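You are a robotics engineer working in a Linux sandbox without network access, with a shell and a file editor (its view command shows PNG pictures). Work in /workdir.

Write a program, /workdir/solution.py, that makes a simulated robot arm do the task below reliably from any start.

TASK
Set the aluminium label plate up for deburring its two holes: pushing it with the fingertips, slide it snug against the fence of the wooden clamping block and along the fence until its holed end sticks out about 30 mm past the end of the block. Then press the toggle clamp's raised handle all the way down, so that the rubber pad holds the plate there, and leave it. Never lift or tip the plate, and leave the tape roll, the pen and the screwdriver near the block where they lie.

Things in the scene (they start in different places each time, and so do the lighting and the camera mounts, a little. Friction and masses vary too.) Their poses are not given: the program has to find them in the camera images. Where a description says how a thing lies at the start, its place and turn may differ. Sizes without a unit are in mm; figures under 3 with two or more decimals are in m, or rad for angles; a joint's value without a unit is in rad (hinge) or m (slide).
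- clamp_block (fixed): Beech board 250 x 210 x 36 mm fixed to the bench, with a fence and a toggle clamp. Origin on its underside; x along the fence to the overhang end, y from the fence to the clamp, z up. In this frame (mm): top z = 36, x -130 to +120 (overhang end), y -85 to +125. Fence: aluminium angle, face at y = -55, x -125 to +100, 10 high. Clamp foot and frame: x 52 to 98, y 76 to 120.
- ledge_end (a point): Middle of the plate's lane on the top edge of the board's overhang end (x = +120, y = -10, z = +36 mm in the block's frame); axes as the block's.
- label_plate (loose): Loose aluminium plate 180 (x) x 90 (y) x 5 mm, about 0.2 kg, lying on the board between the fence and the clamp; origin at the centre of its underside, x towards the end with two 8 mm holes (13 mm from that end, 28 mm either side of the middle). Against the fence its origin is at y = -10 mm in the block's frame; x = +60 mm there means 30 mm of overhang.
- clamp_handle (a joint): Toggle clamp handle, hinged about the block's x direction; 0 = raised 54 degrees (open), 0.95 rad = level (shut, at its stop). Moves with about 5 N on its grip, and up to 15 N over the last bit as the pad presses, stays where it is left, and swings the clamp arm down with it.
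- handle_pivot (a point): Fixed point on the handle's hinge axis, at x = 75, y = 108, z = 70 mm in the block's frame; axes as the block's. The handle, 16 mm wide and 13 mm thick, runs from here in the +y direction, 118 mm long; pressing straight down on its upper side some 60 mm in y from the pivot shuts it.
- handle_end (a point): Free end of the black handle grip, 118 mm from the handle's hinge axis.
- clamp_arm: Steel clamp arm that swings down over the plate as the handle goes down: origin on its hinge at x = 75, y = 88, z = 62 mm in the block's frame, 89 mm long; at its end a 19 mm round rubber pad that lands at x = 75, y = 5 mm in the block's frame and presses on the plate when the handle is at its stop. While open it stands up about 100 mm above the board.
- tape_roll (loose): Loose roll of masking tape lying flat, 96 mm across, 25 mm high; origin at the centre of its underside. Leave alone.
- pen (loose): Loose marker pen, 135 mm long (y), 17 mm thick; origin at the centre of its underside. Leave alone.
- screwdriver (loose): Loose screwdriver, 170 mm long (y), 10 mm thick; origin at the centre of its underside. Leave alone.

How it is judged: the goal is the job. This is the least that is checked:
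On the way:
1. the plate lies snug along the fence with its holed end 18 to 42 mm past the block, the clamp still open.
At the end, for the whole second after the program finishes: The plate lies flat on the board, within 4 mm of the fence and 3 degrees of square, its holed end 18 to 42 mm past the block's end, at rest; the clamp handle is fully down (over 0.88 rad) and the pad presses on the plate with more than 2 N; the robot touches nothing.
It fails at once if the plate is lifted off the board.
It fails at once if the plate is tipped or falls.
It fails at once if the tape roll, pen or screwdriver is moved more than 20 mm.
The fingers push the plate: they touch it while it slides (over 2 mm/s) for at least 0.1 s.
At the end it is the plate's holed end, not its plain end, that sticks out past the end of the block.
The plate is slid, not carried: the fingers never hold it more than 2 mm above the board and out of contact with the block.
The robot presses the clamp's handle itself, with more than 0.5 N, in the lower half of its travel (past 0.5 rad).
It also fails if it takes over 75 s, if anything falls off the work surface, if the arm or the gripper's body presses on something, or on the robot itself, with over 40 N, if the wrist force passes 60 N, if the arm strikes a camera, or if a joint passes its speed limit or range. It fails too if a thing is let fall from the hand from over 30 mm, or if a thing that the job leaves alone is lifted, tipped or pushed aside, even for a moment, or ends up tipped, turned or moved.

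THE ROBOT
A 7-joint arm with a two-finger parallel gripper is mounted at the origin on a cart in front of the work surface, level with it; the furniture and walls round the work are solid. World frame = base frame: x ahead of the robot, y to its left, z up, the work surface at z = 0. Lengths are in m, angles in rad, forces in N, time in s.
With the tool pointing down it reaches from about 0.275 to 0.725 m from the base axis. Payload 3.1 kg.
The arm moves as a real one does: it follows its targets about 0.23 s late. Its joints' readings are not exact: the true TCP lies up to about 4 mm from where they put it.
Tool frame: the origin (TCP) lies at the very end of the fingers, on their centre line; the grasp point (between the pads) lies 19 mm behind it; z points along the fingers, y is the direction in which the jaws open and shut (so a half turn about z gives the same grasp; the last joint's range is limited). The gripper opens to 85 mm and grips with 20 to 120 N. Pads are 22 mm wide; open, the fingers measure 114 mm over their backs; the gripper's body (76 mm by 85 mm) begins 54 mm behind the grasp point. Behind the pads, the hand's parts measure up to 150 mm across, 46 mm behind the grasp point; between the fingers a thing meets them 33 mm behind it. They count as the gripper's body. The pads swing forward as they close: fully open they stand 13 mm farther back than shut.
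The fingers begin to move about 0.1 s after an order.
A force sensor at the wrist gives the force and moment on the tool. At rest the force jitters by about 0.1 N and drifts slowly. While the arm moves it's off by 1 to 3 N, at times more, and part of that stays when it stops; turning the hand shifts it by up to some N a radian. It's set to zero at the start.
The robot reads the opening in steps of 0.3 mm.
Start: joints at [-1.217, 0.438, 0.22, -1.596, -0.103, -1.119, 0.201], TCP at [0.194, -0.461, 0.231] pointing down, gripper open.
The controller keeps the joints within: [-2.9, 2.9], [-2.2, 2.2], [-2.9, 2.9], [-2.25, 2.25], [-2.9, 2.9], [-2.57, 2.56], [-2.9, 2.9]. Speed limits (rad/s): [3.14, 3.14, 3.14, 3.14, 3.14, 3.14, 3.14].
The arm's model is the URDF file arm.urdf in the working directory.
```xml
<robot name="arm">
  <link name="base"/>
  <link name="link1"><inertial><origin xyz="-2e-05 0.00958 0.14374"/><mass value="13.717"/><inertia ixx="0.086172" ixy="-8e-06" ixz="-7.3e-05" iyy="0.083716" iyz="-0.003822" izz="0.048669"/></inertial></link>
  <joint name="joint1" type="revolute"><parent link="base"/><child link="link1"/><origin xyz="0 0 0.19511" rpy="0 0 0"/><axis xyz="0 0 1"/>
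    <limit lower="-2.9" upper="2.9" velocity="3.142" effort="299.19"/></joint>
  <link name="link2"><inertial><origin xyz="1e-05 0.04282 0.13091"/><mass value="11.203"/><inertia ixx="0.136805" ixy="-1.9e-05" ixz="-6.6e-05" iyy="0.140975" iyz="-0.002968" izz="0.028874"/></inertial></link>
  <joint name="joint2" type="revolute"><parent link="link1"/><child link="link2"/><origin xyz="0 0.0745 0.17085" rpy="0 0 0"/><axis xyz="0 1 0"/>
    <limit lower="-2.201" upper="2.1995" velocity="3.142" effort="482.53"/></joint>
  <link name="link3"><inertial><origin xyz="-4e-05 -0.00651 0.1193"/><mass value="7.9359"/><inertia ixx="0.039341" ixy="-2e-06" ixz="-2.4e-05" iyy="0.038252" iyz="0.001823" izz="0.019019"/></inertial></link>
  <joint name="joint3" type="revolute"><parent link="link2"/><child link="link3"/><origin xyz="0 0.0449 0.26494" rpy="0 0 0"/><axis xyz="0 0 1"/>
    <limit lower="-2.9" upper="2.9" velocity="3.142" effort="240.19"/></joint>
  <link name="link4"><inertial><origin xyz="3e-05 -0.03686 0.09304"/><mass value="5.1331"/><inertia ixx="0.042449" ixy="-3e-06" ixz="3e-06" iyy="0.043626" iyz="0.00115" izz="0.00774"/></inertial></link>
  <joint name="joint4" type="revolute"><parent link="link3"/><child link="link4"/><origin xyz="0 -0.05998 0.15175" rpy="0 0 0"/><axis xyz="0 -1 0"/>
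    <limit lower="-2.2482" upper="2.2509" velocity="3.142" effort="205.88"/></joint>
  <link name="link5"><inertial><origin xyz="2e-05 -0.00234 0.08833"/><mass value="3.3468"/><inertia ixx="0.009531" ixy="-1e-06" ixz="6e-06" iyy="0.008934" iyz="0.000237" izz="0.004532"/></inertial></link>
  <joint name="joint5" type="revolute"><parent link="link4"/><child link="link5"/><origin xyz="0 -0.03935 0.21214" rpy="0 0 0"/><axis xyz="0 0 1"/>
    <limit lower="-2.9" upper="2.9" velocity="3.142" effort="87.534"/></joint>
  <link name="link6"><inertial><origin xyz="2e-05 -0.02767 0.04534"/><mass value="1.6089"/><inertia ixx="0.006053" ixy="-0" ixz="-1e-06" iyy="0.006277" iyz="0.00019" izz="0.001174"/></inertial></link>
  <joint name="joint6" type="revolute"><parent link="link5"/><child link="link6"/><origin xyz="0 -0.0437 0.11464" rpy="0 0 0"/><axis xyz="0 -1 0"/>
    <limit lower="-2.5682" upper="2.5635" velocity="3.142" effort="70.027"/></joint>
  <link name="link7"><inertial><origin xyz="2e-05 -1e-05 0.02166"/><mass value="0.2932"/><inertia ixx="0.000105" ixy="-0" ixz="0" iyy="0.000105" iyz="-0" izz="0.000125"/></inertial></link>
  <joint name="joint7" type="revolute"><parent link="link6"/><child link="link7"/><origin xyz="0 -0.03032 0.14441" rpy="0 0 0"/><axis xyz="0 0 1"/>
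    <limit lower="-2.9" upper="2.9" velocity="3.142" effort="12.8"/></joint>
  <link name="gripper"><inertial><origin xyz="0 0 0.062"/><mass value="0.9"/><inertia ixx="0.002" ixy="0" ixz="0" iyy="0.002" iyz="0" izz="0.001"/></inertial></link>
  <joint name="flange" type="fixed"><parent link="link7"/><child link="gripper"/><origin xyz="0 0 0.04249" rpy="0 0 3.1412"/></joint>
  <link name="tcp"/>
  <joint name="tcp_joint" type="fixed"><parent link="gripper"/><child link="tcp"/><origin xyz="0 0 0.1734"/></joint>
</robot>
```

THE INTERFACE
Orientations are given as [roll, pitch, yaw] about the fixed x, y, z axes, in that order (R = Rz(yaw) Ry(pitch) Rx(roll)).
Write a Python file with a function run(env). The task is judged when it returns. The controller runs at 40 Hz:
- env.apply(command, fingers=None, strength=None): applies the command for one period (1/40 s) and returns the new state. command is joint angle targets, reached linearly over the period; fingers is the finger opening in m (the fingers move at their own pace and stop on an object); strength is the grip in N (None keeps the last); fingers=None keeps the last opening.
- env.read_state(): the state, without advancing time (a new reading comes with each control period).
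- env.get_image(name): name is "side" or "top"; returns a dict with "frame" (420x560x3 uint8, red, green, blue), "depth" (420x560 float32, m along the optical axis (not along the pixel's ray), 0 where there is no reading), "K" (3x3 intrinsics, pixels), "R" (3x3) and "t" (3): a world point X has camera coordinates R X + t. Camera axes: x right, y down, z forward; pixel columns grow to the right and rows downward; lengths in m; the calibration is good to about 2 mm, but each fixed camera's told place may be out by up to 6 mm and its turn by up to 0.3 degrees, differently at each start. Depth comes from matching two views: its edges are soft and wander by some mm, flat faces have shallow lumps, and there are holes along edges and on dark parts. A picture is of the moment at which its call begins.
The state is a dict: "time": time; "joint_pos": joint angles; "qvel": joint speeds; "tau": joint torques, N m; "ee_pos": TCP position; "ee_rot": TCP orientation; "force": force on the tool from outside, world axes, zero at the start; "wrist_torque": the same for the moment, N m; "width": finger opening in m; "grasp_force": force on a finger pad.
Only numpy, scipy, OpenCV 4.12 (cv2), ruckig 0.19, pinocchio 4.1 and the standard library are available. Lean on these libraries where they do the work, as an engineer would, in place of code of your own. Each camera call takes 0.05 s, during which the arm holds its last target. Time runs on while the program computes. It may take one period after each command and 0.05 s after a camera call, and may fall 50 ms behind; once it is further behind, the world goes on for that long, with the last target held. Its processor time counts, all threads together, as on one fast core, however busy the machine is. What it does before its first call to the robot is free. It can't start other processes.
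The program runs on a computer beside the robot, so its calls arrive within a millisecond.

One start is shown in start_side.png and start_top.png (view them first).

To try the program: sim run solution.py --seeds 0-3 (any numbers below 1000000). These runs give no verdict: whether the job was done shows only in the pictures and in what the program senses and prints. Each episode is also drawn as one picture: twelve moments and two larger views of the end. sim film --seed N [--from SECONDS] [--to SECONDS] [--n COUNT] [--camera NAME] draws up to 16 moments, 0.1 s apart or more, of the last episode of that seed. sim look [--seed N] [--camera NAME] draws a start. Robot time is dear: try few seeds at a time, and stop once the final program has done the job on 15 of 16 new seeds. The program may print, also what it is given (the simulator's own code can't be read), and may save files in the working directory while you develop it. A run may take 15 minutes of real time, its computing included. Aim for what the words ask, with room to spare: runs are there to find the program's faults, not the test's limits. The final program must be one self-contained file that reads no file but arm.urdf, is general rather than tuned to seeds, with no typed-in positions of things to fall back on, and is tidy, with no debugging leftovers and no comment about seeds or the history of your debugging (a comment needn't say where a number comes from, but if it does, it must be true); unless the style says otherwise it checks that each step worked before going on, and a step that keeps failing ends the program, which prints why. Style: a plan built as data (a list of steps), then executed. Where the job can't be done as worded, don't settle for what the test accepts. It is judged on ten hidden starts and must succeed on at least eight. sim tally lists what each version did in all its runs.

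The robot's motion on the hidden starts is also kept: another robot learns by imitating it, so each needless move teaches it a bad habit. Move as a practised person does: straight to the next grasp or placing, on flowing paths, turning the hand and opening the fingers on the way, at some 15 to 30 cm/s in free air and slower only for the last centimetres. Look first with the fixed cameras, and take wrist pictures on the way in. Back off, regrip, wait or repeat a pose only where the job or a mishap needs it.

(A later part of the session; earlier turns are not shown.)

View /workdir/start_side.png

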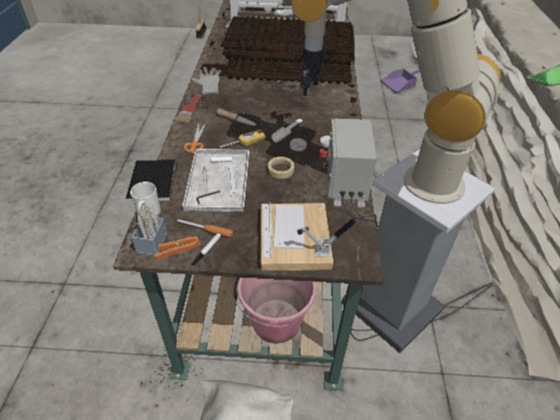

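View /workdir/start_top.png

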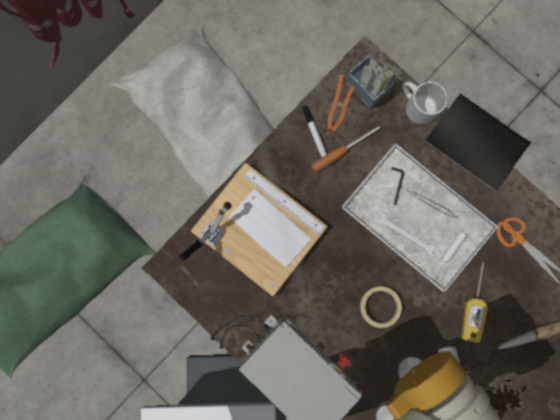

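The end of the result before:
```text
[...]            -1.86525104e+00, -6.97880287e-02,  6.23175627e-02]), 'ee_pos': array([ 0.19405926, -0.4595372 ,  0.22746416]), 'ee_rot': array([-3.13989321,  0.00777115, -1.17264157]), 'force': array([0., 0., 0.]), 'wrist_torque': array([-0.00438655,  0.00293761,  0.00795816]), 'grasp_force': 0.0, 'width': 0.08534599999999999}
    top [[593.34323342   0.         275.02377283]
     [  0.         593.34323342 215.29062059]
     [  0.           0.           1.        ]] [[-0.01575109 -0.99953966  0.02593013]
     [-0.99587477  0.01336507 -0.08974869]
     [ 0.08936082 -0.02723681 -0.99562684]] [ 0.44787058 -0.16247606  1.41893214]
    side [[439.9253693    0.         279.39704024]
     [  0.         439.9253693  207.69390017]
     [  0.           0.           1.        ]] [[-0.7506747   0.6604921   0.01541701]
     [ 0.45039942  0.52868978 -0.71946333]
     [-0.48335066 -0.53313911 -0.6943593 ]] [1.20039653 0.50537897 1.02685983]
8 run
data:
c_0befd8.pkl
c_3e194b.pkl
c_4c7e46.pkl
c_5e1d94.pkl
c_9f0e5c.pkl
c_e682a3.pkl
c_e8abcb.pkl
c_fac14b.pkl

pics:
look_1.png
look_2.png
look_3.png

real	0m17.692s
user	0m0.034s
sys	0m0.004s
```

```bash
cd /workdir; i=0; for h in 5e1d94 e682a3 3e194b fac14b 9f0e5c 0befd8 4c7e46 e8abcb; do mv data/c_$h.pkl data/s$i.pkl; i=$((i+1)); done
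cat > viz.py <<'E'
import numpy as np, pickle, cv2
def cloud(im):
    v,u=np.mgrid[:420,:560]; d=im['depth']
    p=np.stack([u,v,np.ones_like(u)],-1)@np.linalg.inv(im['K']).T*d[...,None]
    return (p-im['t'])@im['R']
def ortho(im,x0,x1,y0,y1,z,res,img=None):
    xs=np.arange(x1,x0,-res); ys=np.arange(y1,y0,-res)
    X,Y=np.meshgrid(xs,ys,indexing='ij')
    P=np.stack([X,Y,np.full_like(X,z)],-1)@im['R'].T+im['t']; P=P@im['K'].T
    return cv2.remap(im['frame'] if img is None else img,(P[...,0]/P[...,2]).astype('f4'),(P[...,1]/P[...,2]).astype('f4'),cv2.INTER_CUBIC)
if __name__=='__main__':
    for n in ('top','side'):
        t=[ortho(pickle.load(open(f'data/s{i}.pkl','rb'))[n][0],.3,.75,-.35,.1,.04,.001) for i in range(8)]
        cv2.imwrite(f'pics/o_{n}.png',np.vstack([np.hstack(t[:4]),np.hstack(t[4:])])[...,::-1])
    d=pickle.load(open('data/s0.pkl','rb'))
    o=[]
    for n in ('top','side'):
        im=d[n][0]; P=cloud(im); z=P[...,2]
        c=cv2.applyColorMap(np.clip((z+.02)/.2*255,0,255).astype('u1'),cv2.COLORMAP_TURBO); c[im['depth']==0]=0
        o.append(cv2.resize(c,None,fx=1.7,fy=1.7,interpolation=0))
        print(np.abs(d[n][0]['depth']-d[n][1]['depth'])[200:240,250:290].mean(),np.abs(d[n][0]['frame'].astype(int)-d[n][1]['frame']).mean())
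    cv2.imwrite('pics/z.png',np.hstack(o))
E
python viz.py
```

View /workdir/pics/o_top.png

View /workdir/pics/o_side.png

View /workdir/pics/z.png

```text
0.09472671 0.8436833900226758
0.09275896 1.694780328798186
```

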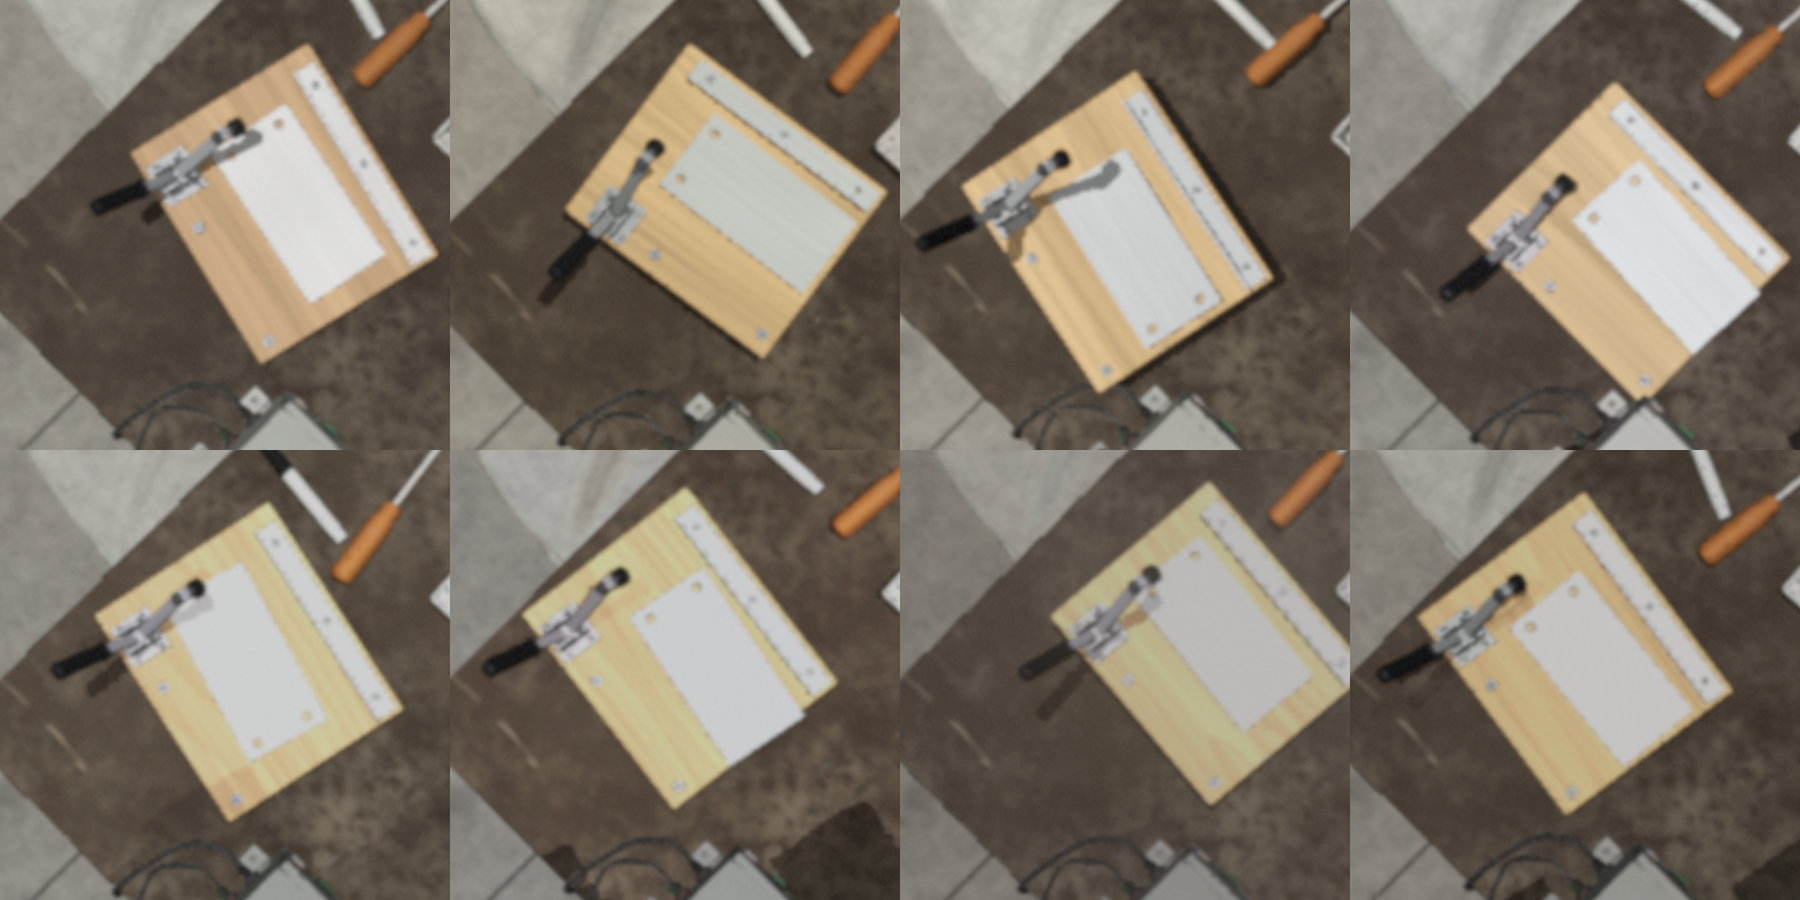

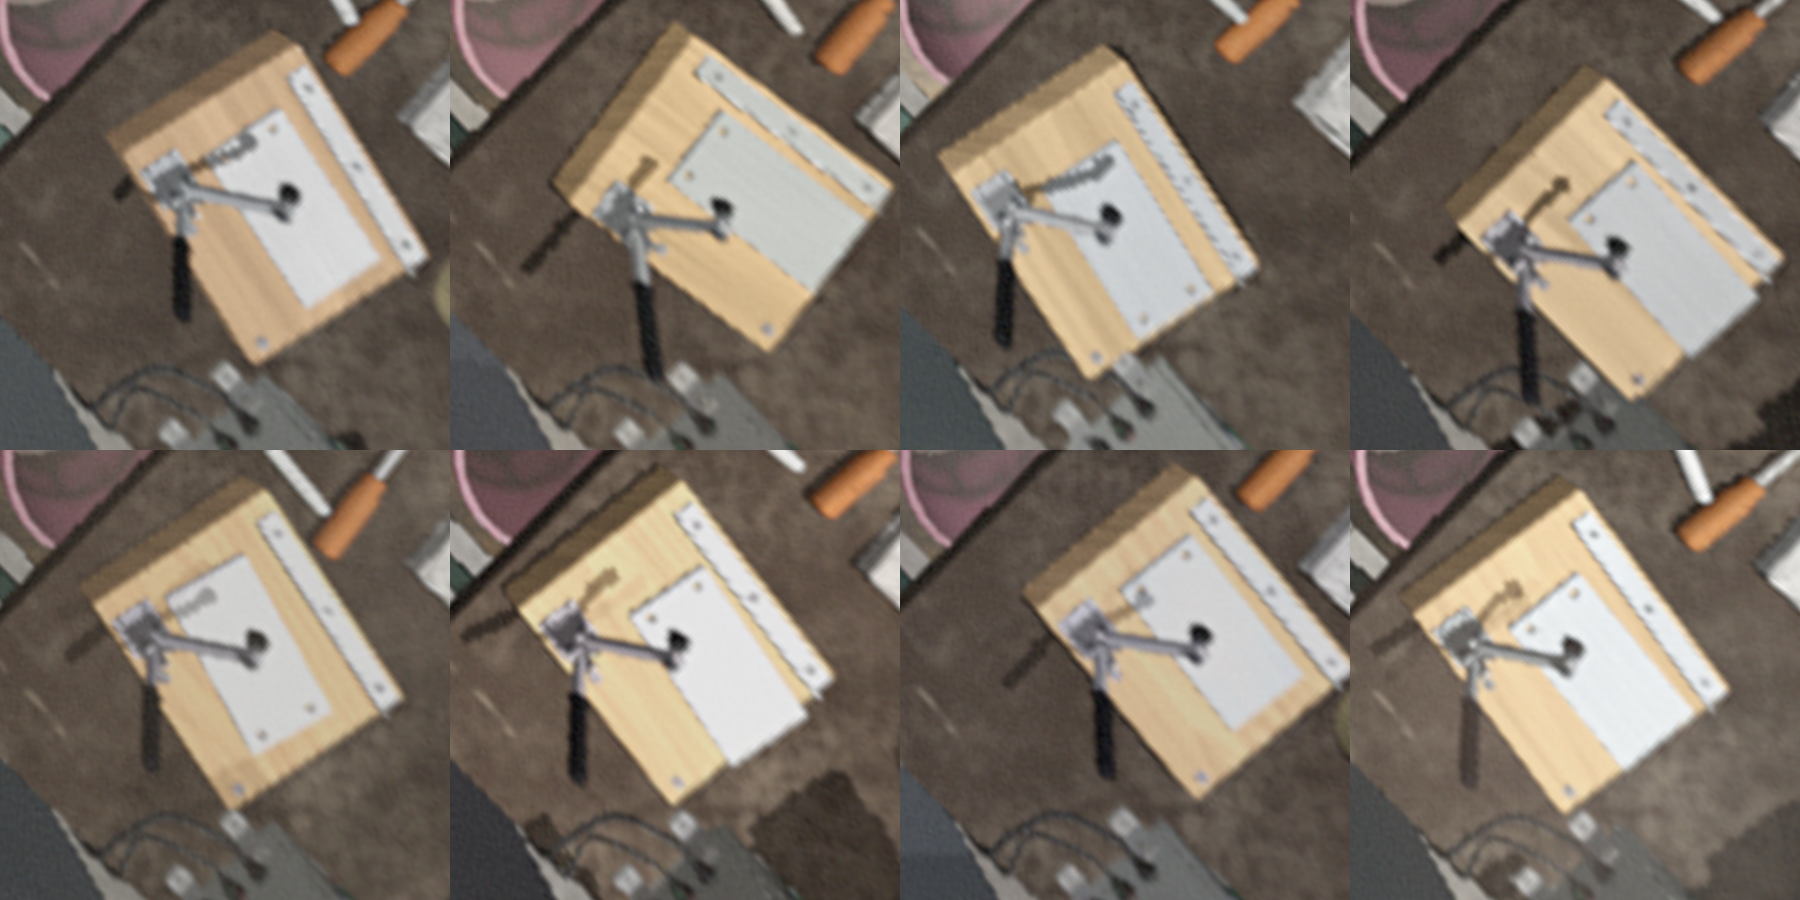

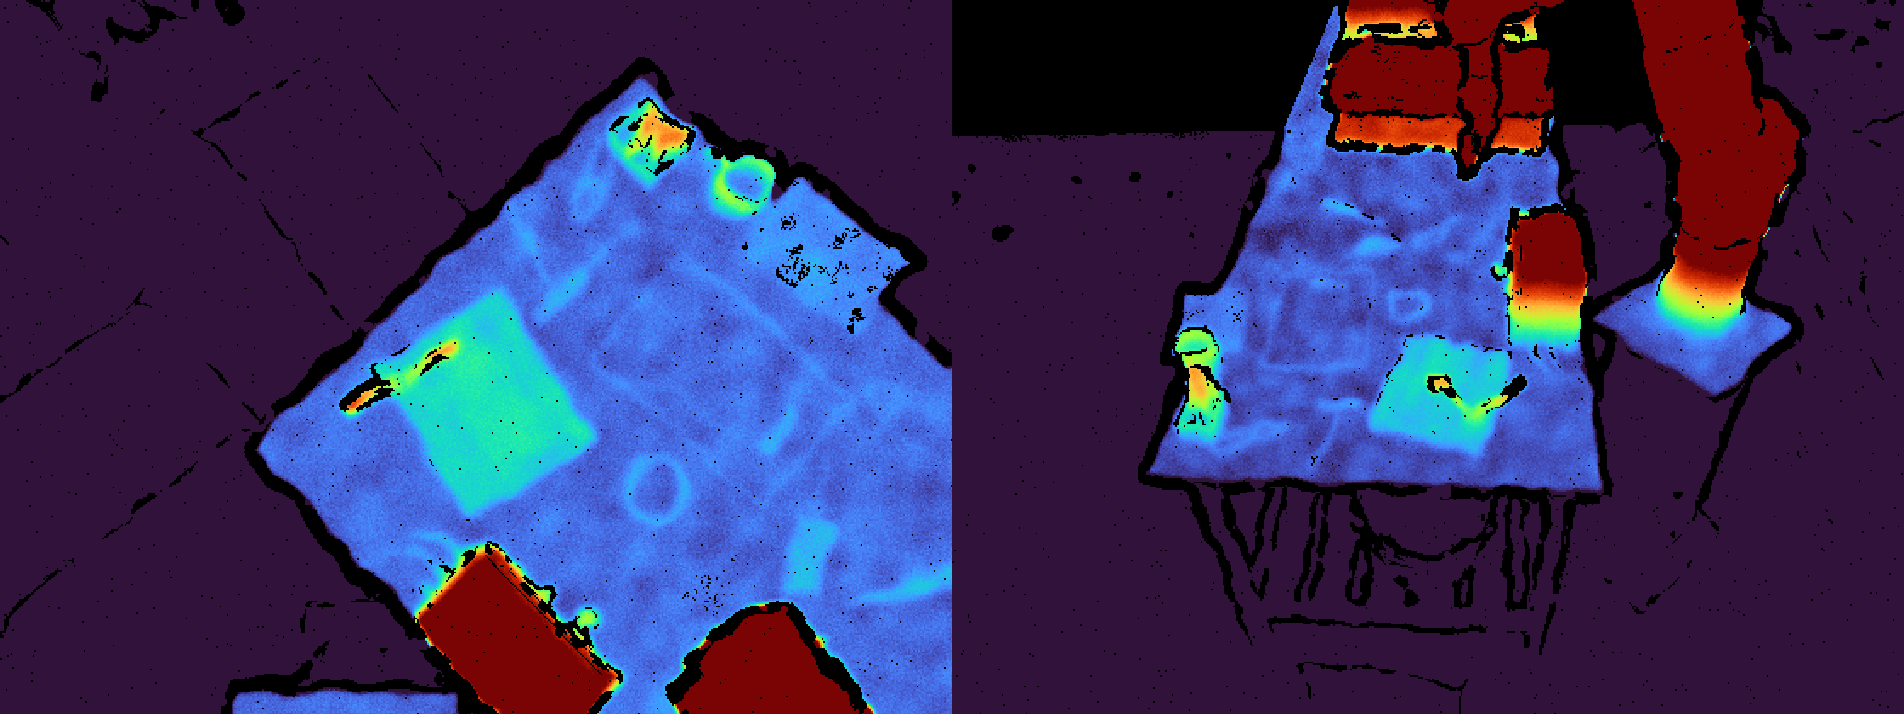

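```bash
cd /workdir; cat > perc.py <<'E'
import cv2
import numpy as np
from scipy.ndimage import gaussian_filter1d, map_coordinates
from scipy.optimize import least_squares

cv2.setNumThreads(1)

# Geometry in the block's frame (m).
BOARD_X, BOARD_Y, BOARD_Z = (-0.130, 0.120), (-0.085, 0.125), 0.036
FENCE_Y, FENCE_X = -0.055, (-0.125, 0.100)
PLATE_L, PLATE_W, PLATE_Z = 0.090, 0.045, 0.041     # half length, half width, top face
HOLE_X, HOLE_Y = 0.077, 0.028
CLAMP_X = 0.075


class Failure(Exception):
    """A step cannot be done; the message says why."""


def wrap(angle):
    return (angle + np.pi) % (2 * np.pi) - np.pi


def rot2(angle):
    c, s = np.cos(angle), np.sin(angle)
    return np.array([[c, -s], [s, c]])


def place(pose, points):
    """Points given in the planar frame pose = (x, y, yaw), in its parent frame. Heights are kept."""
    out = np.array(points, float)
    out[..., :2] = out[..., :2] @ rot2(pose[2]).T + pose[:2]
    return out


def unplace(pose, points):
    out = np.array(points, float)
    out[..., :2] = (out[..., :2] - pose[:2]) @ rot2(pose[2])
    return out


def grid(xs, ys, z):
    x, y = np.meshgrid(xs, ys, indexing="ij")
    return np.stack([x, y, np.full_like(x, z)], -1)


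class View:
    """One picture, sampled at world points."""

    def __init__(self, image):
        self.K, self.R, self.t, self.depth = (np.asarray(image[k]) for k in ("K", "R", "t", "depth"))
        rgb = image["frame"].astype(np.float32)
        self.light = rgb.mean(2)
        self.warm = rgb[..., 0] - rgb[..., 2]
        self.tint = self.warm / (self.light + 10)      # high on wood, low on metal, in light and in shade

    def sample(self, channel, points):
        p = (points @ self.R.T + self.t) @ self.K.T
        return map_coordinates(channel, [p[..., 1] / p[..., 2], p[..., 0] / p[..., 2]], order=1, mode="nearest")

    def cloud(self):
        """World point of every pixel; NaN where there is no depth."""
        v, u = np.indices(self.depth.shape)
        rays = np.stack([u, v, np.ones_like(u)], -1) @ np.linalg.inv(self.K).T
        return (rays * np.where(self.depth > 0, self.depth, np.nan)[..., None] - self.t) @ self.R


def outline(xr, yr, z, sides="xXyY"):
    """Points and outward normals along a rectangle's low (x, y) and high (X, Y) sides."""
    xs, ys = (np.arange(r[0] + 0.008, r[1] - 0.007, 0.004) for r in (xr, yr))
    table = {"x": ([xr[0]], ys, (-1, 0, 0)), "X": ([xr[1]], ys, (1, 0, 0)),
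             "y": (xs, [yr[0]], (0, -1, 0)), "Y": (xs, [yr[1]], (0, 1, 0))}
    points = [grid(*table[s][:2], z).reshape(-1, 3) for s in sides]
    normals = [np.tile(table[s][2], (len(p), 1)) for s, p in zip(sides, points)]
    return np.vstack(points), np.vstack(normals).astype(float)


def fit_edges(view, channel, pose, edges, reaches, least_step):
    """Refine a world pose so that the edges lie where the channel falls most steeply outwards.

    Returns the pose and, for each edge point, whether the picture confirms it."""
    points, normals = edges
    for reach in reaches:
        offsets = np.arange(-reach - 0.003, reach + 0.003, 0.0005)
        probes = place(pose, points[:, None] + offsets[:, None] * normals[:, None])
        fall = -gaussian_filter1d(view.sample(channel, probes), 2.5, axis=1, order=1, mode="nearest")
        peak = fall.argmax(1)
        rows = np.arange(len(points))
        seen = (fall[rows, peak] > least_step / 18) & (np.abs(offsets[peak]) <= reach)
        if seen.sum() < 10:
            return pose, np.zeros(len(points), bool)
        found = probes[rows, peak]

        def misfit(p):
            return ((unplace(p, found) - points) * normals).sum(1)

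        pose = least_squares(lambda p: misfit(p)[seen], pose, loss="cauchy", f_scale=0.001, max_nfev=12).x
    return pose, seen & (np.abs(misfit(pose)) < 0.002)


def find_block(top):
    """World pose of the block: a wood-coloured slab of the board's size, with the clamp near one corner."""
    cloud = top.cloud()
    slab = (np.abs(cloud[..., 2] - BOARD_Z - 0.004) < 0.018).astype(np.uint8)
    slab = cv2.morphologyEx(slab, cv2.MORPH_CLOSE, np.ones((3, 3), np.uint8))
    slab = cv2.morphologyEx(slab, cv2.MORPH_OPEN, np.ones((9, 9), np.uint8))
    count, labels = cv2.connectedComponents(slab)
    wood = top.warm * (top.tint > 0.15)
    label = np.argmax([0] + [wood[labels == k].sum() for k in range(1, count)])
    points = cloud[labels == label][:, :2]
    points = points[np.isfinite(points[:, 0])].astype(np.float32)
    if label == 0 or len(points) < 3000:
        raise Failure("the block is not in the top view")
    centre, _, angle = cv2.minAreaRect(points)
    middle = np.array([np.mean(BOARD_X), np.mean(BOARD_Y)])
    clamp = grid(np.linspace(0.056, 0.094, 8), np.linspace(0.080, 0.116, 8), BOARD_Z + 0.005)
    fence = grid(np.linspace(-0.11, 0.09, 20), [FENCE_Y - 0.012], BOARD_Z + 0.005)
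    fits = []
    for yaw in np.radians(angle) + np.arange(4) * np.pi / 2:
        guess = np.r_[centre - rot2(yaw) @ middle, wrap(yaw)]
        pose, seen = fit_edges(top, top.light, guess, outline(BOARD_X, BOARD_Y, BOARD_Z), (0.012, 0.005, 0.003), 25)
        tint = sum(top.sample(top.tint, place(pose, part)).mean() for part in (clamp, fence))
        fits.append((seen.mean() - tint, seen.mean(), pose))
    _, share, pose = max(fits, key=lambda f: f[0])
    if share < 0.6:
        raise Failure("the block's outline does not match the top view")
    return pose
E
cat > t1.py <<'E'
from perc import *
import pickle,time
T=[];H=[]
for i in range(8):
    d=pickle.load(open(f'data/s{i}.pkl','rb'))
    top=View(d['top'][0]); side=View(d['side'][0]); t=time.time(); b=find_block(top); print(i,b[:2].round(4),np.degrees(b[2]).round(2),time.time()-t)
    g=place(b,grid(np.arange(-.16,.15,.0005),np.arange(-.11,.15,.0005),.038))
    f=np.mean([x['frame'] for x in d['top']],0)
    T.append(np.stack([top.sample(f[...,k],g) for k in (2,1,0)],-1).transpose(1,0,2)[::-1])
    hm=np.zeros((150,150))
    for v in (top,side):
        c=v.cloud().reshape(-1,3); c=c[np.isfinite(c[:,0])]
        m=(c[:,2]>.12)&(c[:,2]<.35)&(c[:,0]>.1)&(c[:,0]<.4)&(c[:,1]>-.39)&(c[:,1]<0)
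        bb=unplace(b,c[m]); print('   box z',np.percentile(c[m,2],[50,90,99]).round(3),'nearest to (-140,40)',bb[np.argsort(np.hypot(bb[:,0]+.14,bb[:,1]-.04))[10]].round(3))
        c=unplace(b,c); ij=((c[:,:2]+[.4,.25])/.004).astype(int); ok=(ij>=0).all(1)&(ij<150).all(1)&(c[:,2]<.4)
        np.maximum.at(hm,(ij[ok,1],ij[ok,0]),c[ok,2])
    H.append(cv2.resize(cv2.applyColorMap((hm[::-1]/.3*255).clip(0,255).astype('u1'),cv2.COLORMAP_TURBO),None,fx=3,fy=3,interpolation=0))
cv2.imwrite('pics/a.png',np.vstack([np.hstack(T[:3]),np.hstack(T[3:6])]))
cv2.imwrite('pics/b.png',np.vstack([np.hstack(H[:4]),np.hstack(H[4:])]))
E
python t1.py
```

View /workdir/pics/a.png

View /workdir/pics/b.png

```text
0 [ 0.5616 -0.1983] 31.67 0.08356261253356934
   box z [0.193 0.198 0.201] nearest to (-140,40) [-0.178  0.112  0.166]
   box z [0.184 0.19  0.28 ] nearest to (-140,40) [-0.186  0.117  0.151]
1 [ 0.5688 -0.1836] 53.16 0.03574633598327637
   box z [0.187 0.192 0.196] nearest to (-140,40) [-0.155  0.178  0.152]
   box z [0.188 0.194 0.305] nearest to (-140,40) [-0.15   0.174  0.129]
2 [ 0.5337 -0.1308] 33.53 0.058559417724609375
   box z [0.192 0.197 0.201] nearest to (-140,40) [-0.181  0.062  0.141]
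   box z [0.175 0.181 0.328] nearest to (-140,40) [-0.184  0.053  0.143]
3 [ 0.525  -0.1888] 44.78 0.06856226921081543
   box z [0.187 0.191 0.195] nearest to (-140,40) [-0.175  0.112  0.121]
   box z [0.188 0.195 0.325] nearest to (-140,40) [-0.141  0.127  0.181]
4 [ 0.5538 -0.1625] 33.02 0.08258581161499023
   box z [0.177 0.181 0.185] nearest to (-140,40) [-0.2    0.094  0.153]
   box z [0.189 0.196 0.333] nearest to (-140,40) [-0.181  0.091  0.136]
5 [ 0.5686 -0.1423] 37.86 0.0488126277923584
   box z [0.188 0.193 0.197] nearest to (-140,40) [-0.212  0.109  0.169]
   box z [0.185 0.192 0.336] nearest to (-140,40) [-0.205  0.096  0.143]
6 [ 0.574  -0.2216] 40.24 0.06275725364685059
   box z [0.194 0.198 0.202] nearest to (-140,40) [-0.169  0.16   0.145]
   box z [0.188 0.196 0.202] nearest to (-140,40) [-0.169  0.167  0.151]
7 [ 0.563  -0.1376] 36.8 0.05420184135437012
   box z [0.185 0.189 0.192] nearest to (-140,40) [-0.204  0.088  0.166]
   box z [0.182 0.189 0.335] nearest to (-140,40) [-0.215  0.09   0.127]
[ WARN:0@2.544] global loadsave.cpp:1063 imwrite_ Unsupported depth image for selected encoder is fallbacked to CV_8U.
```

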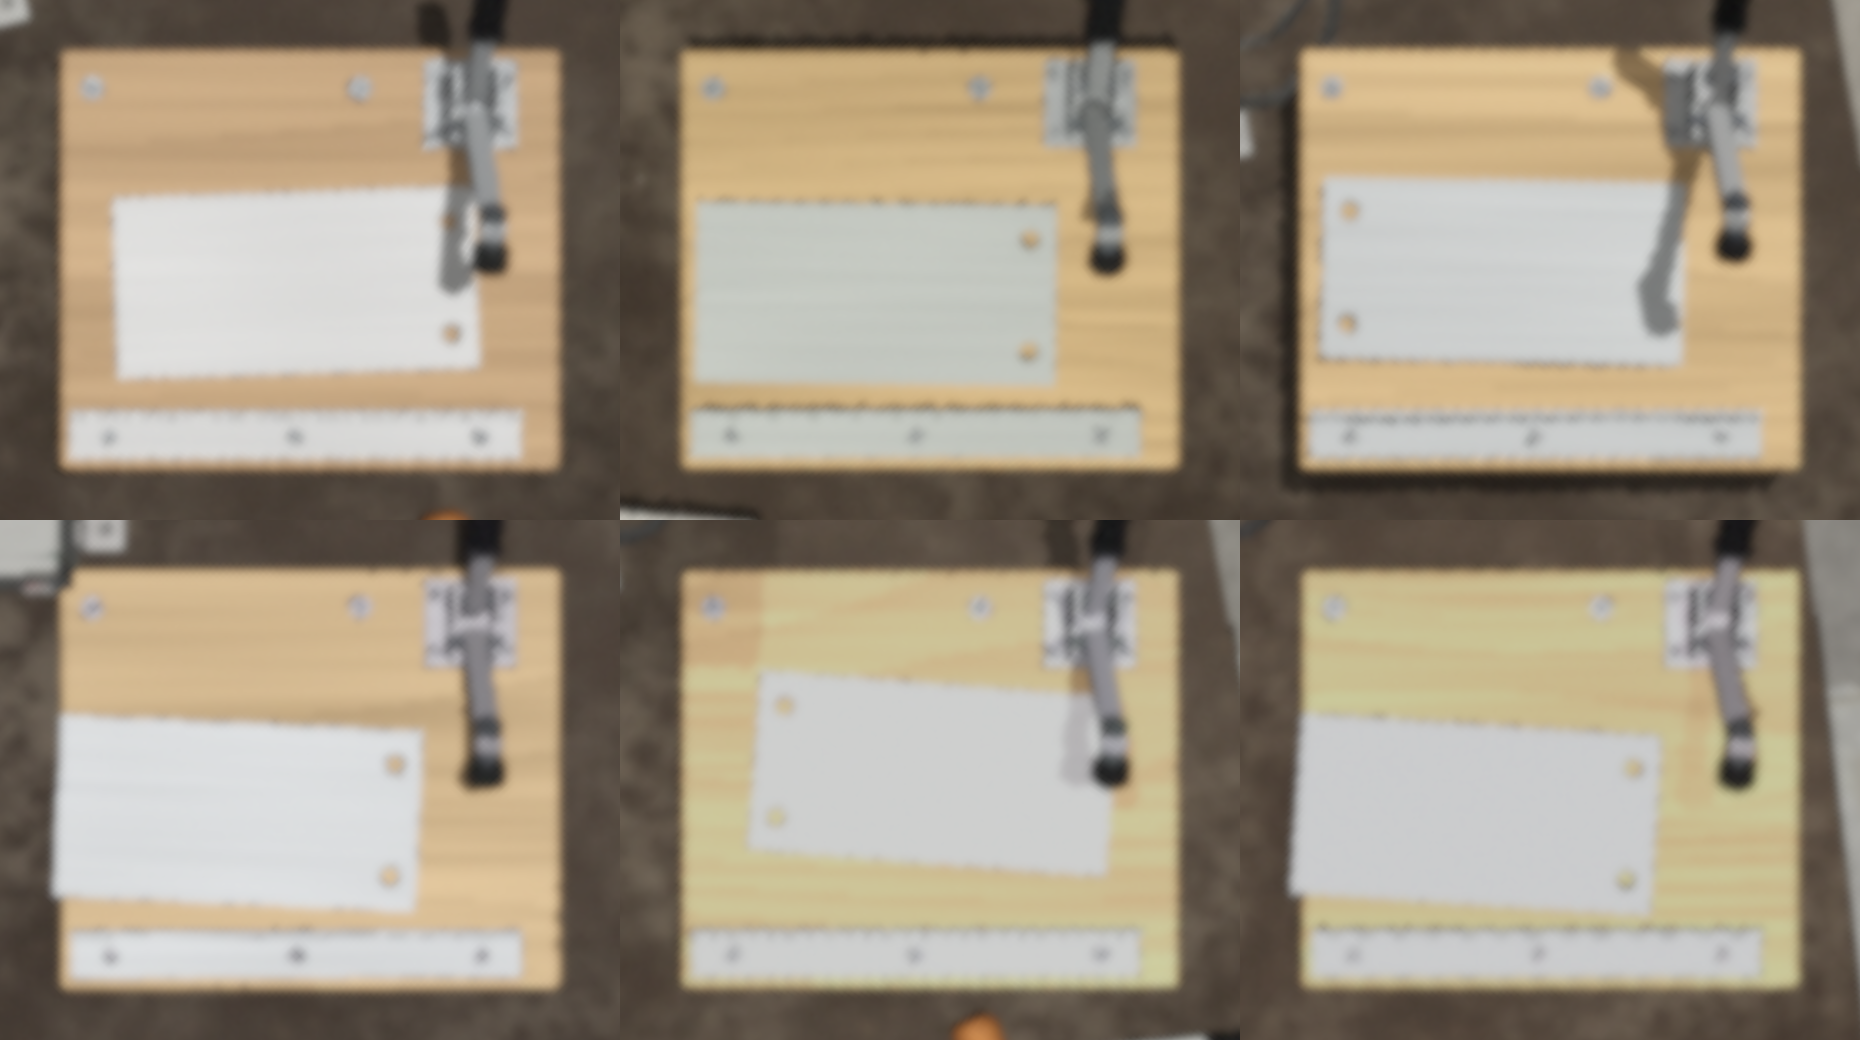

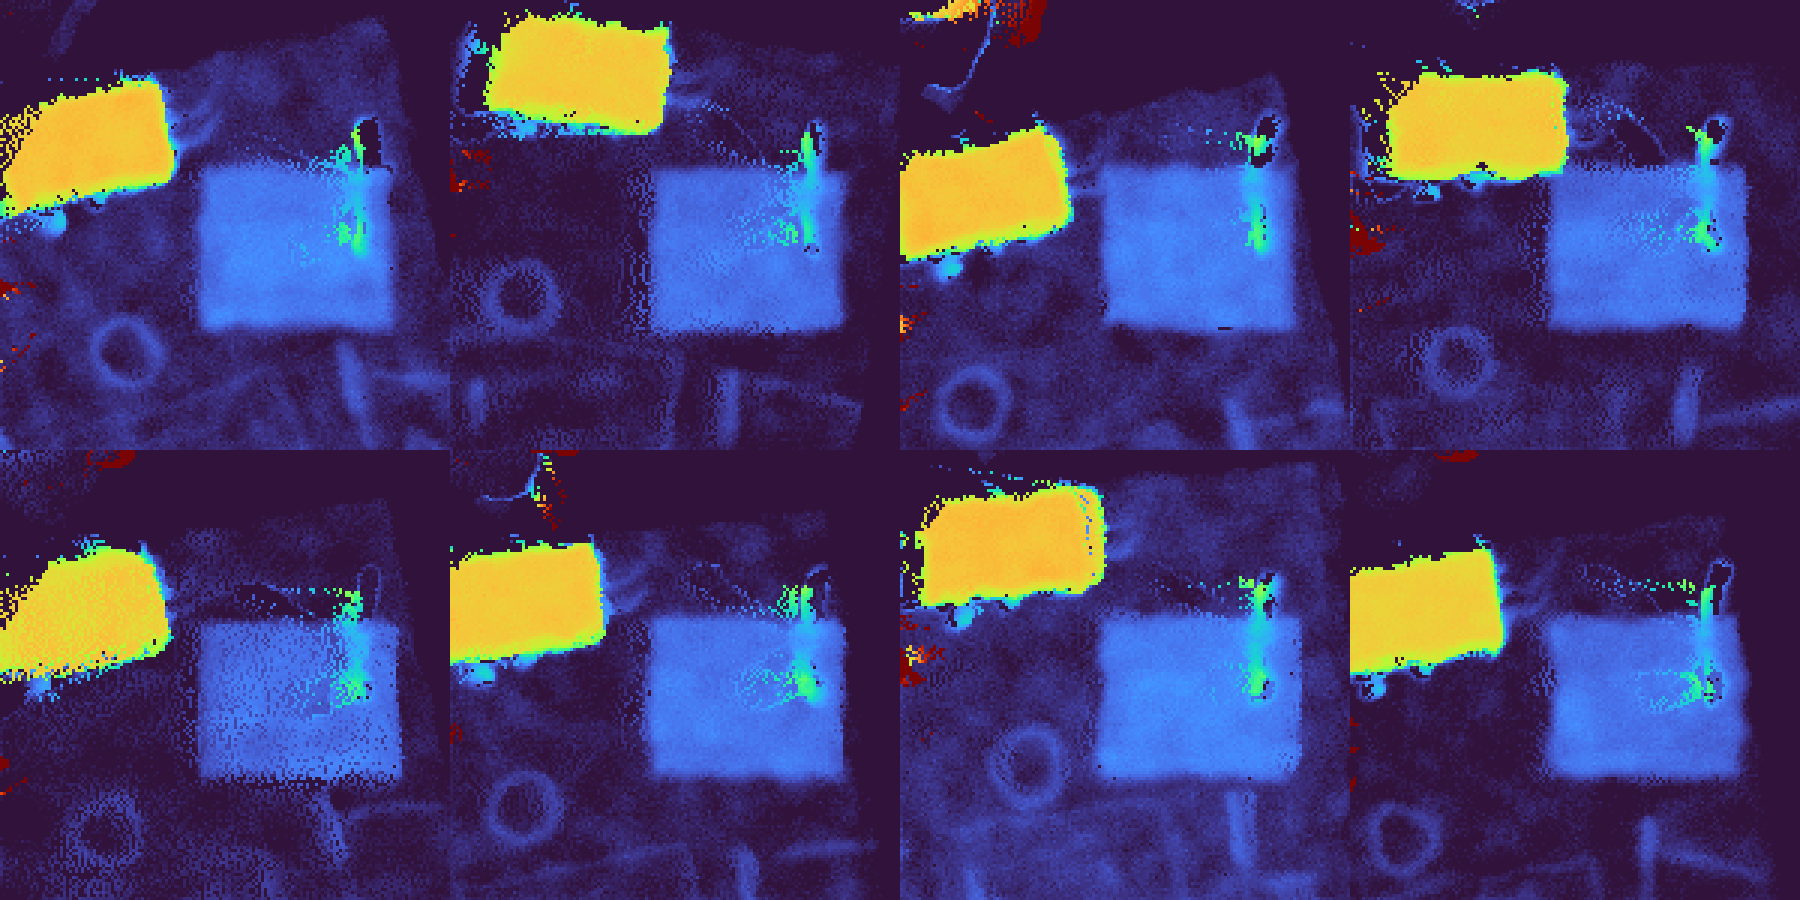

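```bash
cd /workdir; cat >> perc.py <<'E'


class Camera:
    """A fixed camera with the block's pose as it sees it, so that its mounting error drops out of plate readings."""

    def __init__(self, name, view, block):
        self.name, self.block = name, block
        bare = place(block, grid(np.linspace(-0.11, 0.04, 16), np.linspace(0.080, 0.095, 3), BOARD_Z))
        self.wood = np.median(view.sample(view.blue, bare) / view.sample(view.red, bare))

    def metal(self, view):
        """Channel that is high on aluminium and about zero on wood, bench and gripper."""
        return view.blue - self.wood * view.red

    def search_plate(self, view):
        """Rough plate pose in the block's frame, up to a half turn."""
        step = 0.003
        xs, ys = np.arange(-0.22, 0.22, step), np.arange(-0.14, 0.19, step)
        cells = grid(xs, ys, PLATE_Z)
        metal = view.sample(self.metal(view), place(self.block, cells))
        on_board = (np.abs(cells[..., 0]) < 0.12) & (cells[..., 1] > FENCE_Y) & (cells[..., 1] < BOARD_Y[1])
        score = np.clip(2 * metal / np.percentile(metal[on_board], 85) - 1, -1, 1).astype(np.float32)
        score[cells[..., 1] < FENCE_Y] = -1
        span = np.arange(-34, 35) * step
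        best = (-np.inf, None)
        for yaw in np.radians(np.arange(-90, 90, 5)):
            local = np.abs(unplace(np.array([0, 0, yaw]), grid(span, span, 0.0)))
            shape = ((local[..., 0] < PLATE_L) & (local[..., 1] < PLATE_W)).astype(np.float32)
            _, top, _, (j, i) = cv2.minMaxLoc(cv2.matchTemplate(score, shape / shape.sum(), cv2.TM_CCORR))
            best = max(best, (top, np.array([xs[i + 34], ys[j + 34], yaw])), key=lambda b: b[0])
        return best[1]

    def fit_plate(self, view, guess):
        """Plate pose in the block's frame near a guess, or None if too little of its outline shows."""
        pose = np.r_[place(self.block, guess[:2]), self.block[2] + guess[2]]
        points, normals = outline((-PLATE_L, PLATE_L), (-PLATE_W, PLATE_W), PLATE_Z)
        free = place(guess, points)[:, 1] > FENCE_Y + 0.007
        points, normals = points[free], normals[free]
        pose, seen = fit_edges(view, self.metal(view), pose, (points, normals), (0.012, 0.005, 0.003), 20)
        if min((seen & (normals[:, k] != 0)).sum() for k in (0, 1)) < 10:
            return None
        return np.r_[unplace(self.block, pose[:2]), guess[2] + wrap(pose[2] - self.block[2] - guess[2])]

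    def holes(self, view, plate):
        """How much more clearly holes show at the pose's +x end than at its -x end."""
        ring = np.linspace(0, 2 * np.pi, 12, endpoint=False)
        ring = 0.009 * np.stack([np.cos(ring), np.sin(ring), 0 * ring], -1)
        ends = []
        for x in (HOLE_X, -HOLE_X):
            dips = []
            for y in (HOLE_Y, -HOLE_Y):
                spots = grid(x + np.linspace(-0.003, 0.003, 5), y + np.linspace(-0.002, 0.002, 3), PLATE_Z - 0.002)
                spots = spots.reshape(-1, 1, 3)
                middle, rim = (view.sample(view.tint, place(self.block, place(plate, p))) for p in (spots, spots + ring))
                dips.append((middle[:, 0] - np.percentile(rim, 75, axis=1)).max())
            ends.append(sum(dips))
        return ends[0] - ends[1]
E
python - <<'E'
s=open('perc.py').read()
s=s.replace("        self.light = rgb.mean(2)\n        self.warm = rgb[..., 0] - rgb[..., 2]","        self.red, self.blue, self.light = rgb[..., 0], rgb[..., 2], rgb.mean(2)\n        self.warm = self.red - self.blue")
open('perc.py','w').write(s)
E
cat > t2.py <<'E'
from perc import *
import pickle,time
T=[]
np.set_printoptions(suppress=True,precision=1)
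U=np.array([1000,1000,57.3])
for i in range(8):
    d=pickle.load(open(f'data/s{i}.pkl','rb'))
    top=View(d['top'][0]); side=View(d['side'][0]); b=find_block(top)
    e=outline(BOARD_X,BOARD_Y,BOARD_Z)
    bs,seen=fit_edges(side,side.light,b,e,(.02,.008,.003),20)
    print(i,'side-top',np.r_[unplace(b,bs[:2]),bs[2]-b[2]]*U,seen.mean().round(2))
    ct=Camera('top',top,b); cs=Camera('side',side,bs)
    t=time.time(); g=ct.search_plate(top); p=ct.fit_plate(top,g); t=time.time()-t; ps=cs.fit_plate(side,p)
    print('   ',g*U,p*U,(ps-p)*U,round(ct.holes(top,p),2),round(cs.holes(side,ps),2),round(t,3))
    g=place(bs,grid(np.arange(-.16,.18,.0007),np.arange(-.13,.15,.0007),.036))
    f=d['side'][0]['frame'].astype('f4')
    im=np.stack([side.sample(f[...,k],g) for k in (2,1,0)],-1).astype('u1')
    for q,s in zip(e[0],seen): im[int((q[0]+.16)/.0007),int((q[1]+.13)/.0007)]=(0,255,0) if s else (0,0,255)
    T.append(im.transpose(1,0,2)[::-1])
cv2.imwrite('pics/a.png',np.vstack([np.hstack(T[:4]),np.hstack(T[4:])]))
E
python t2.py
```

View /workdir/pics/a.png

```text
0 side-top [0.1 7.4 0.3] 0.93
    [-13.   7.   0.] [-13.2   8.6   1.8] [-1.  -0.5 -0.1] 0.56 0.29 0.06
1 side-top [-4.2 -8.4 -0.1] 0.95
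    [-31.   4.   0.] [-32.6   3.1  -0.6] [1.8 0.7 0. ] 0.66 0.35 0.047
2 side-top [12.2  2.3  0.3] 0.85
    [-31.  13.   0.] [-29.3  14.4  -0.9] [ 1.2 -0.4 -0.5] -0.65 -0.25 0.049
3 side-top [ 4.1  3.8 -0.2] 0.81
    [-43.   4.   0.] [-42.2   3.2  -2.5] [ 1.8 -0.2 -0. ] 0.57 0.42 0.049
4 side-top [ 6.4 -6.4  0.5] 0.96
    [-4. 22.  0.] [-3.7 23.  -4.4] [ 1.  -0.5 -0. ] -0.49 -0.17 0.056
5 side-top [ 2.8 -1.1  0.2] 0.84
    [-43.   4.   0.] [-42.8   2.7  -3.5] [ 1.1 -0.5 -0.2] 0.49 0.25 0.047
6 side-top [ 8.7  6.8 -0.3] 0.98
    [-7.  4.  0.] [-5.6  5.4 -1.3] [ 0.6 -0.1 -0. ] 0.45 0.32 0.048
7 side-top [0.1 1.5 0. ] 0.89
    [-34.  10.   0.] [-33.    8.4   2.6] [ 1.2  0.  -0.1] 0.58 0.35 0.047
```

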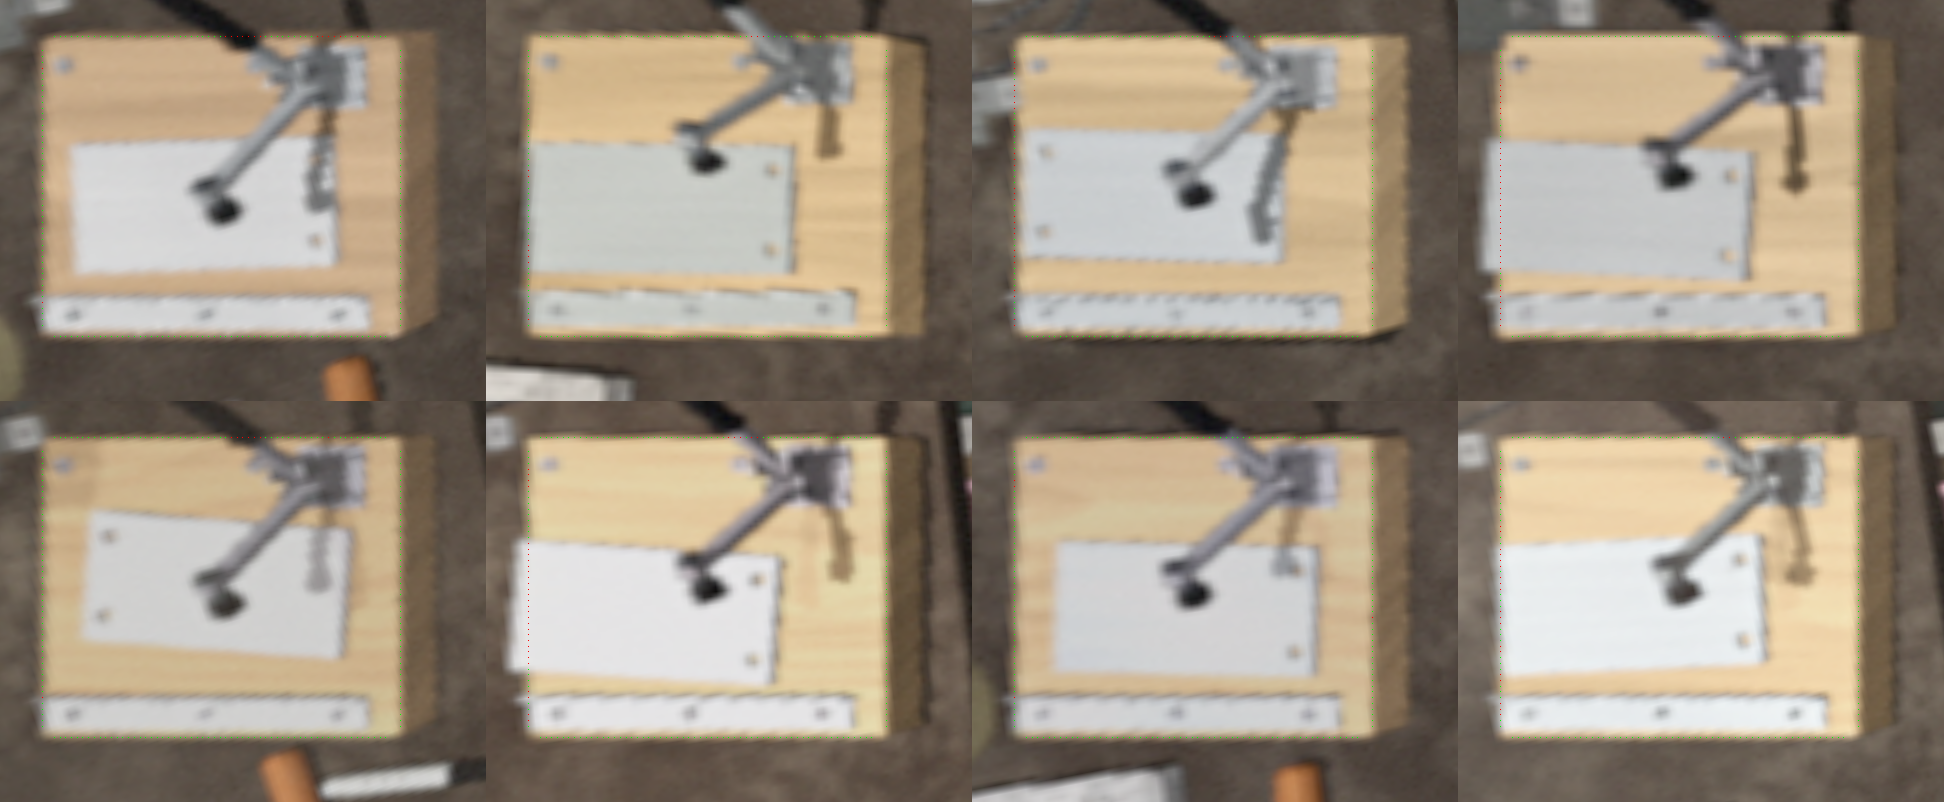

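```bash
cd /workdir; cat > exp_base.py <<'E'

import pinocchio as pin, pickle
DT=1/40
class Arm:
    def __init__(s,env):
        s.env=env; s.m=pin.buildModelFromUrdf('arm.urdf'); s.d=s.m.createData(); s.f=s.m.getFrameId('tcp')
        s.st=env.read_state(); s.q=s.st['joint_pos'].copy(); s.q0=s.q.copy()
        s.p=np.r_[s.st['ee_pos'],s.st['ee_rot'][2]]; s.log=[]; s.w=None; s.pics=[]; s.tag=''
    def ik(s,p):
        q=s.q.copy(); R=pin.rpy.rpyToMatrix(np.pi,0,p[3])
        for _ in range(3):
            J=pin.computeFrameJacobian(s.m,s.d,q,s.f,pin.LOCAL_WORLD_ALIGNED); pin.framesForwardKinematics(s.m,s.d,q); T=s.d.oMf[s.f]
            e=np.r_[p[:3]-T.translation,pin.log3(R@T.rotation.T)]
            k=[0,1,3,4,5,6]; q[k]+=np.linalg.solve(J[:,k],e)
        return q
    def tick(s,p):
        s.p=np.array(p); s.q=s.ik(s.p); s.st=s.env.apply(s.q,s.w); s.log.append((s.tag,s.p,s.q,s.st))
    def go(s,p,T,fz=None):
        a=s.p.copy(); n=int(T/DT)
        for i in range(1,n+1):
            u=i/n; u=u**3*(10-15*u+6*u*u); x=a+(np.array(p)-a)*u
            if fz: x[2]=s.p[2]+np.clip((s.st['force'][2]-s.f0[2]-fz)*s.g,-1e-4,3e-4)
            s.tick(x)
    def pic(s):
        s.pics.append((s.tag,s.env.get_image('top'),s.env.get_image('side')))
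E
cat > e1_body.py <<'E'
def run(env):
    a=Arm(env); top=View(env.get_image('top')); side=View(env.get_image('side'))
    b=find_block(top); bs,_=fit_edges(side,side.light,b,outline(BOARD_X,BOARD_Y,BOARD_Z),(.02,.008,.003),20)
    ct=Camera('top',top,b); cs=Camera('side',side,bs); p=ct.fit_plate(top,ct.search_plate(top)); B=(b+bs)/2
    def W(x,y,z,yaw): return np.r_[place(B,[x,y]),z,B[2]+yaw]
    a.g=4e-6
    try:
        y0=p[2]-np.pi/2
        a.tag='fly'; a.go([.36,-.42,.26,-1.1],1.2); a.go(W(p[0],p[1],.24,y0),1.8); a.go(W(p[0],p[1],.045,y0),1.5); a.go(a.p,.6); a.pic()
        a.f0=a.st['force'].copy(); a.tag='down'
        while a.st['force'][2]-a.f0[2]<3 and a.p[2]>.015: a.tick(a.p-[0,0,.006*DT,0])
        a.tag='hold'; a.go(a.p,.7); a.go(a.p,1,10); a.pic()
        a.tag='drag'; a.go(W(-.055,.052,0,y0),1.5,10); a.go(a.p,.4,10); a.pic()
        for k in range(1,3):
            a.tag=f'turn{k}'; a.go(W(-.055,.052,0,y0+k*np.pi/4),1.5,10); a.go(a.p,.4,10); a.pic()
        a.tag='up'; a.go(a.p+[0,0,.02,0],.6); a.go(a.p,.4); a.pic()
    finally:
        pickle.dump((a.log,a.pics,b,bs,p,ct.wood,cs.wood),open('/workdir/data/e1.pkl','wb'))
E
cat perc.py exp_base.py e1_body.py > e1.py
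python - <<'E'
exec(open('/workdir/perc.py').read()); exec(open('/workdir/exp_base.py').read())
class E:
    def read_state(s): return {'joint_pos':np.array([-1.2166145,0.44516827,0.22060535,-1.59596698,-0.10169616,-1.11939057,0.20130606]),'ee_pos':np.array([.194,-.4595,.2275]),'ee_rot':np.array([-3.14,0,-1.1726])}
    def apply(s,q,w): return None
a=Arm(E())
for p in ([.36,-.42,.26,-1.1],[.5,-.14,.24,-1.0],[.5,-.14,.04,-1.0],[.5,-.14,.04,.6],[.5,-.14,.04,2.1],[.5,0.02,.16,.6],[.6,-.2,.04,.6]):
    a.go(p,2); print(p,a.q.round(2))
E
```

```text
[0.36, -0.42, 0.26, -1.1] [-0.9   0.53  0.22 -1.34 -0.12 -1.28  0.43]
[0.5, -0.14, 0.24, -1.0] [-0.32  0.47  0.22 -1.51 -0.11 -1.17  0.92]
[0.5, -0.14, 0.04, -1.0] [-0.32  0.75  0.22 -1.74 -0.24 -0.68  1.03]
[0.5, -0.14, 0.04, 0.6] [-0.32  0.75  0.22 -1.74 -0.24 -0.68 -0.57]
[0.5, -0.14, 0.04, 2.1] [-0.32  0.75  0.22 -1.74 -0.24 -0.68 -2.07]
[0.5, 0.02, 0.16, 0.6] [-0.    0.53  0.22 -1.7  -0.14 -0.93 -0.33]
[0.6, -0.2, 0.04, 0.6] [-0.35  0.96  0.22 -1.24 -0.22 -0.96 -0.7 ]
```

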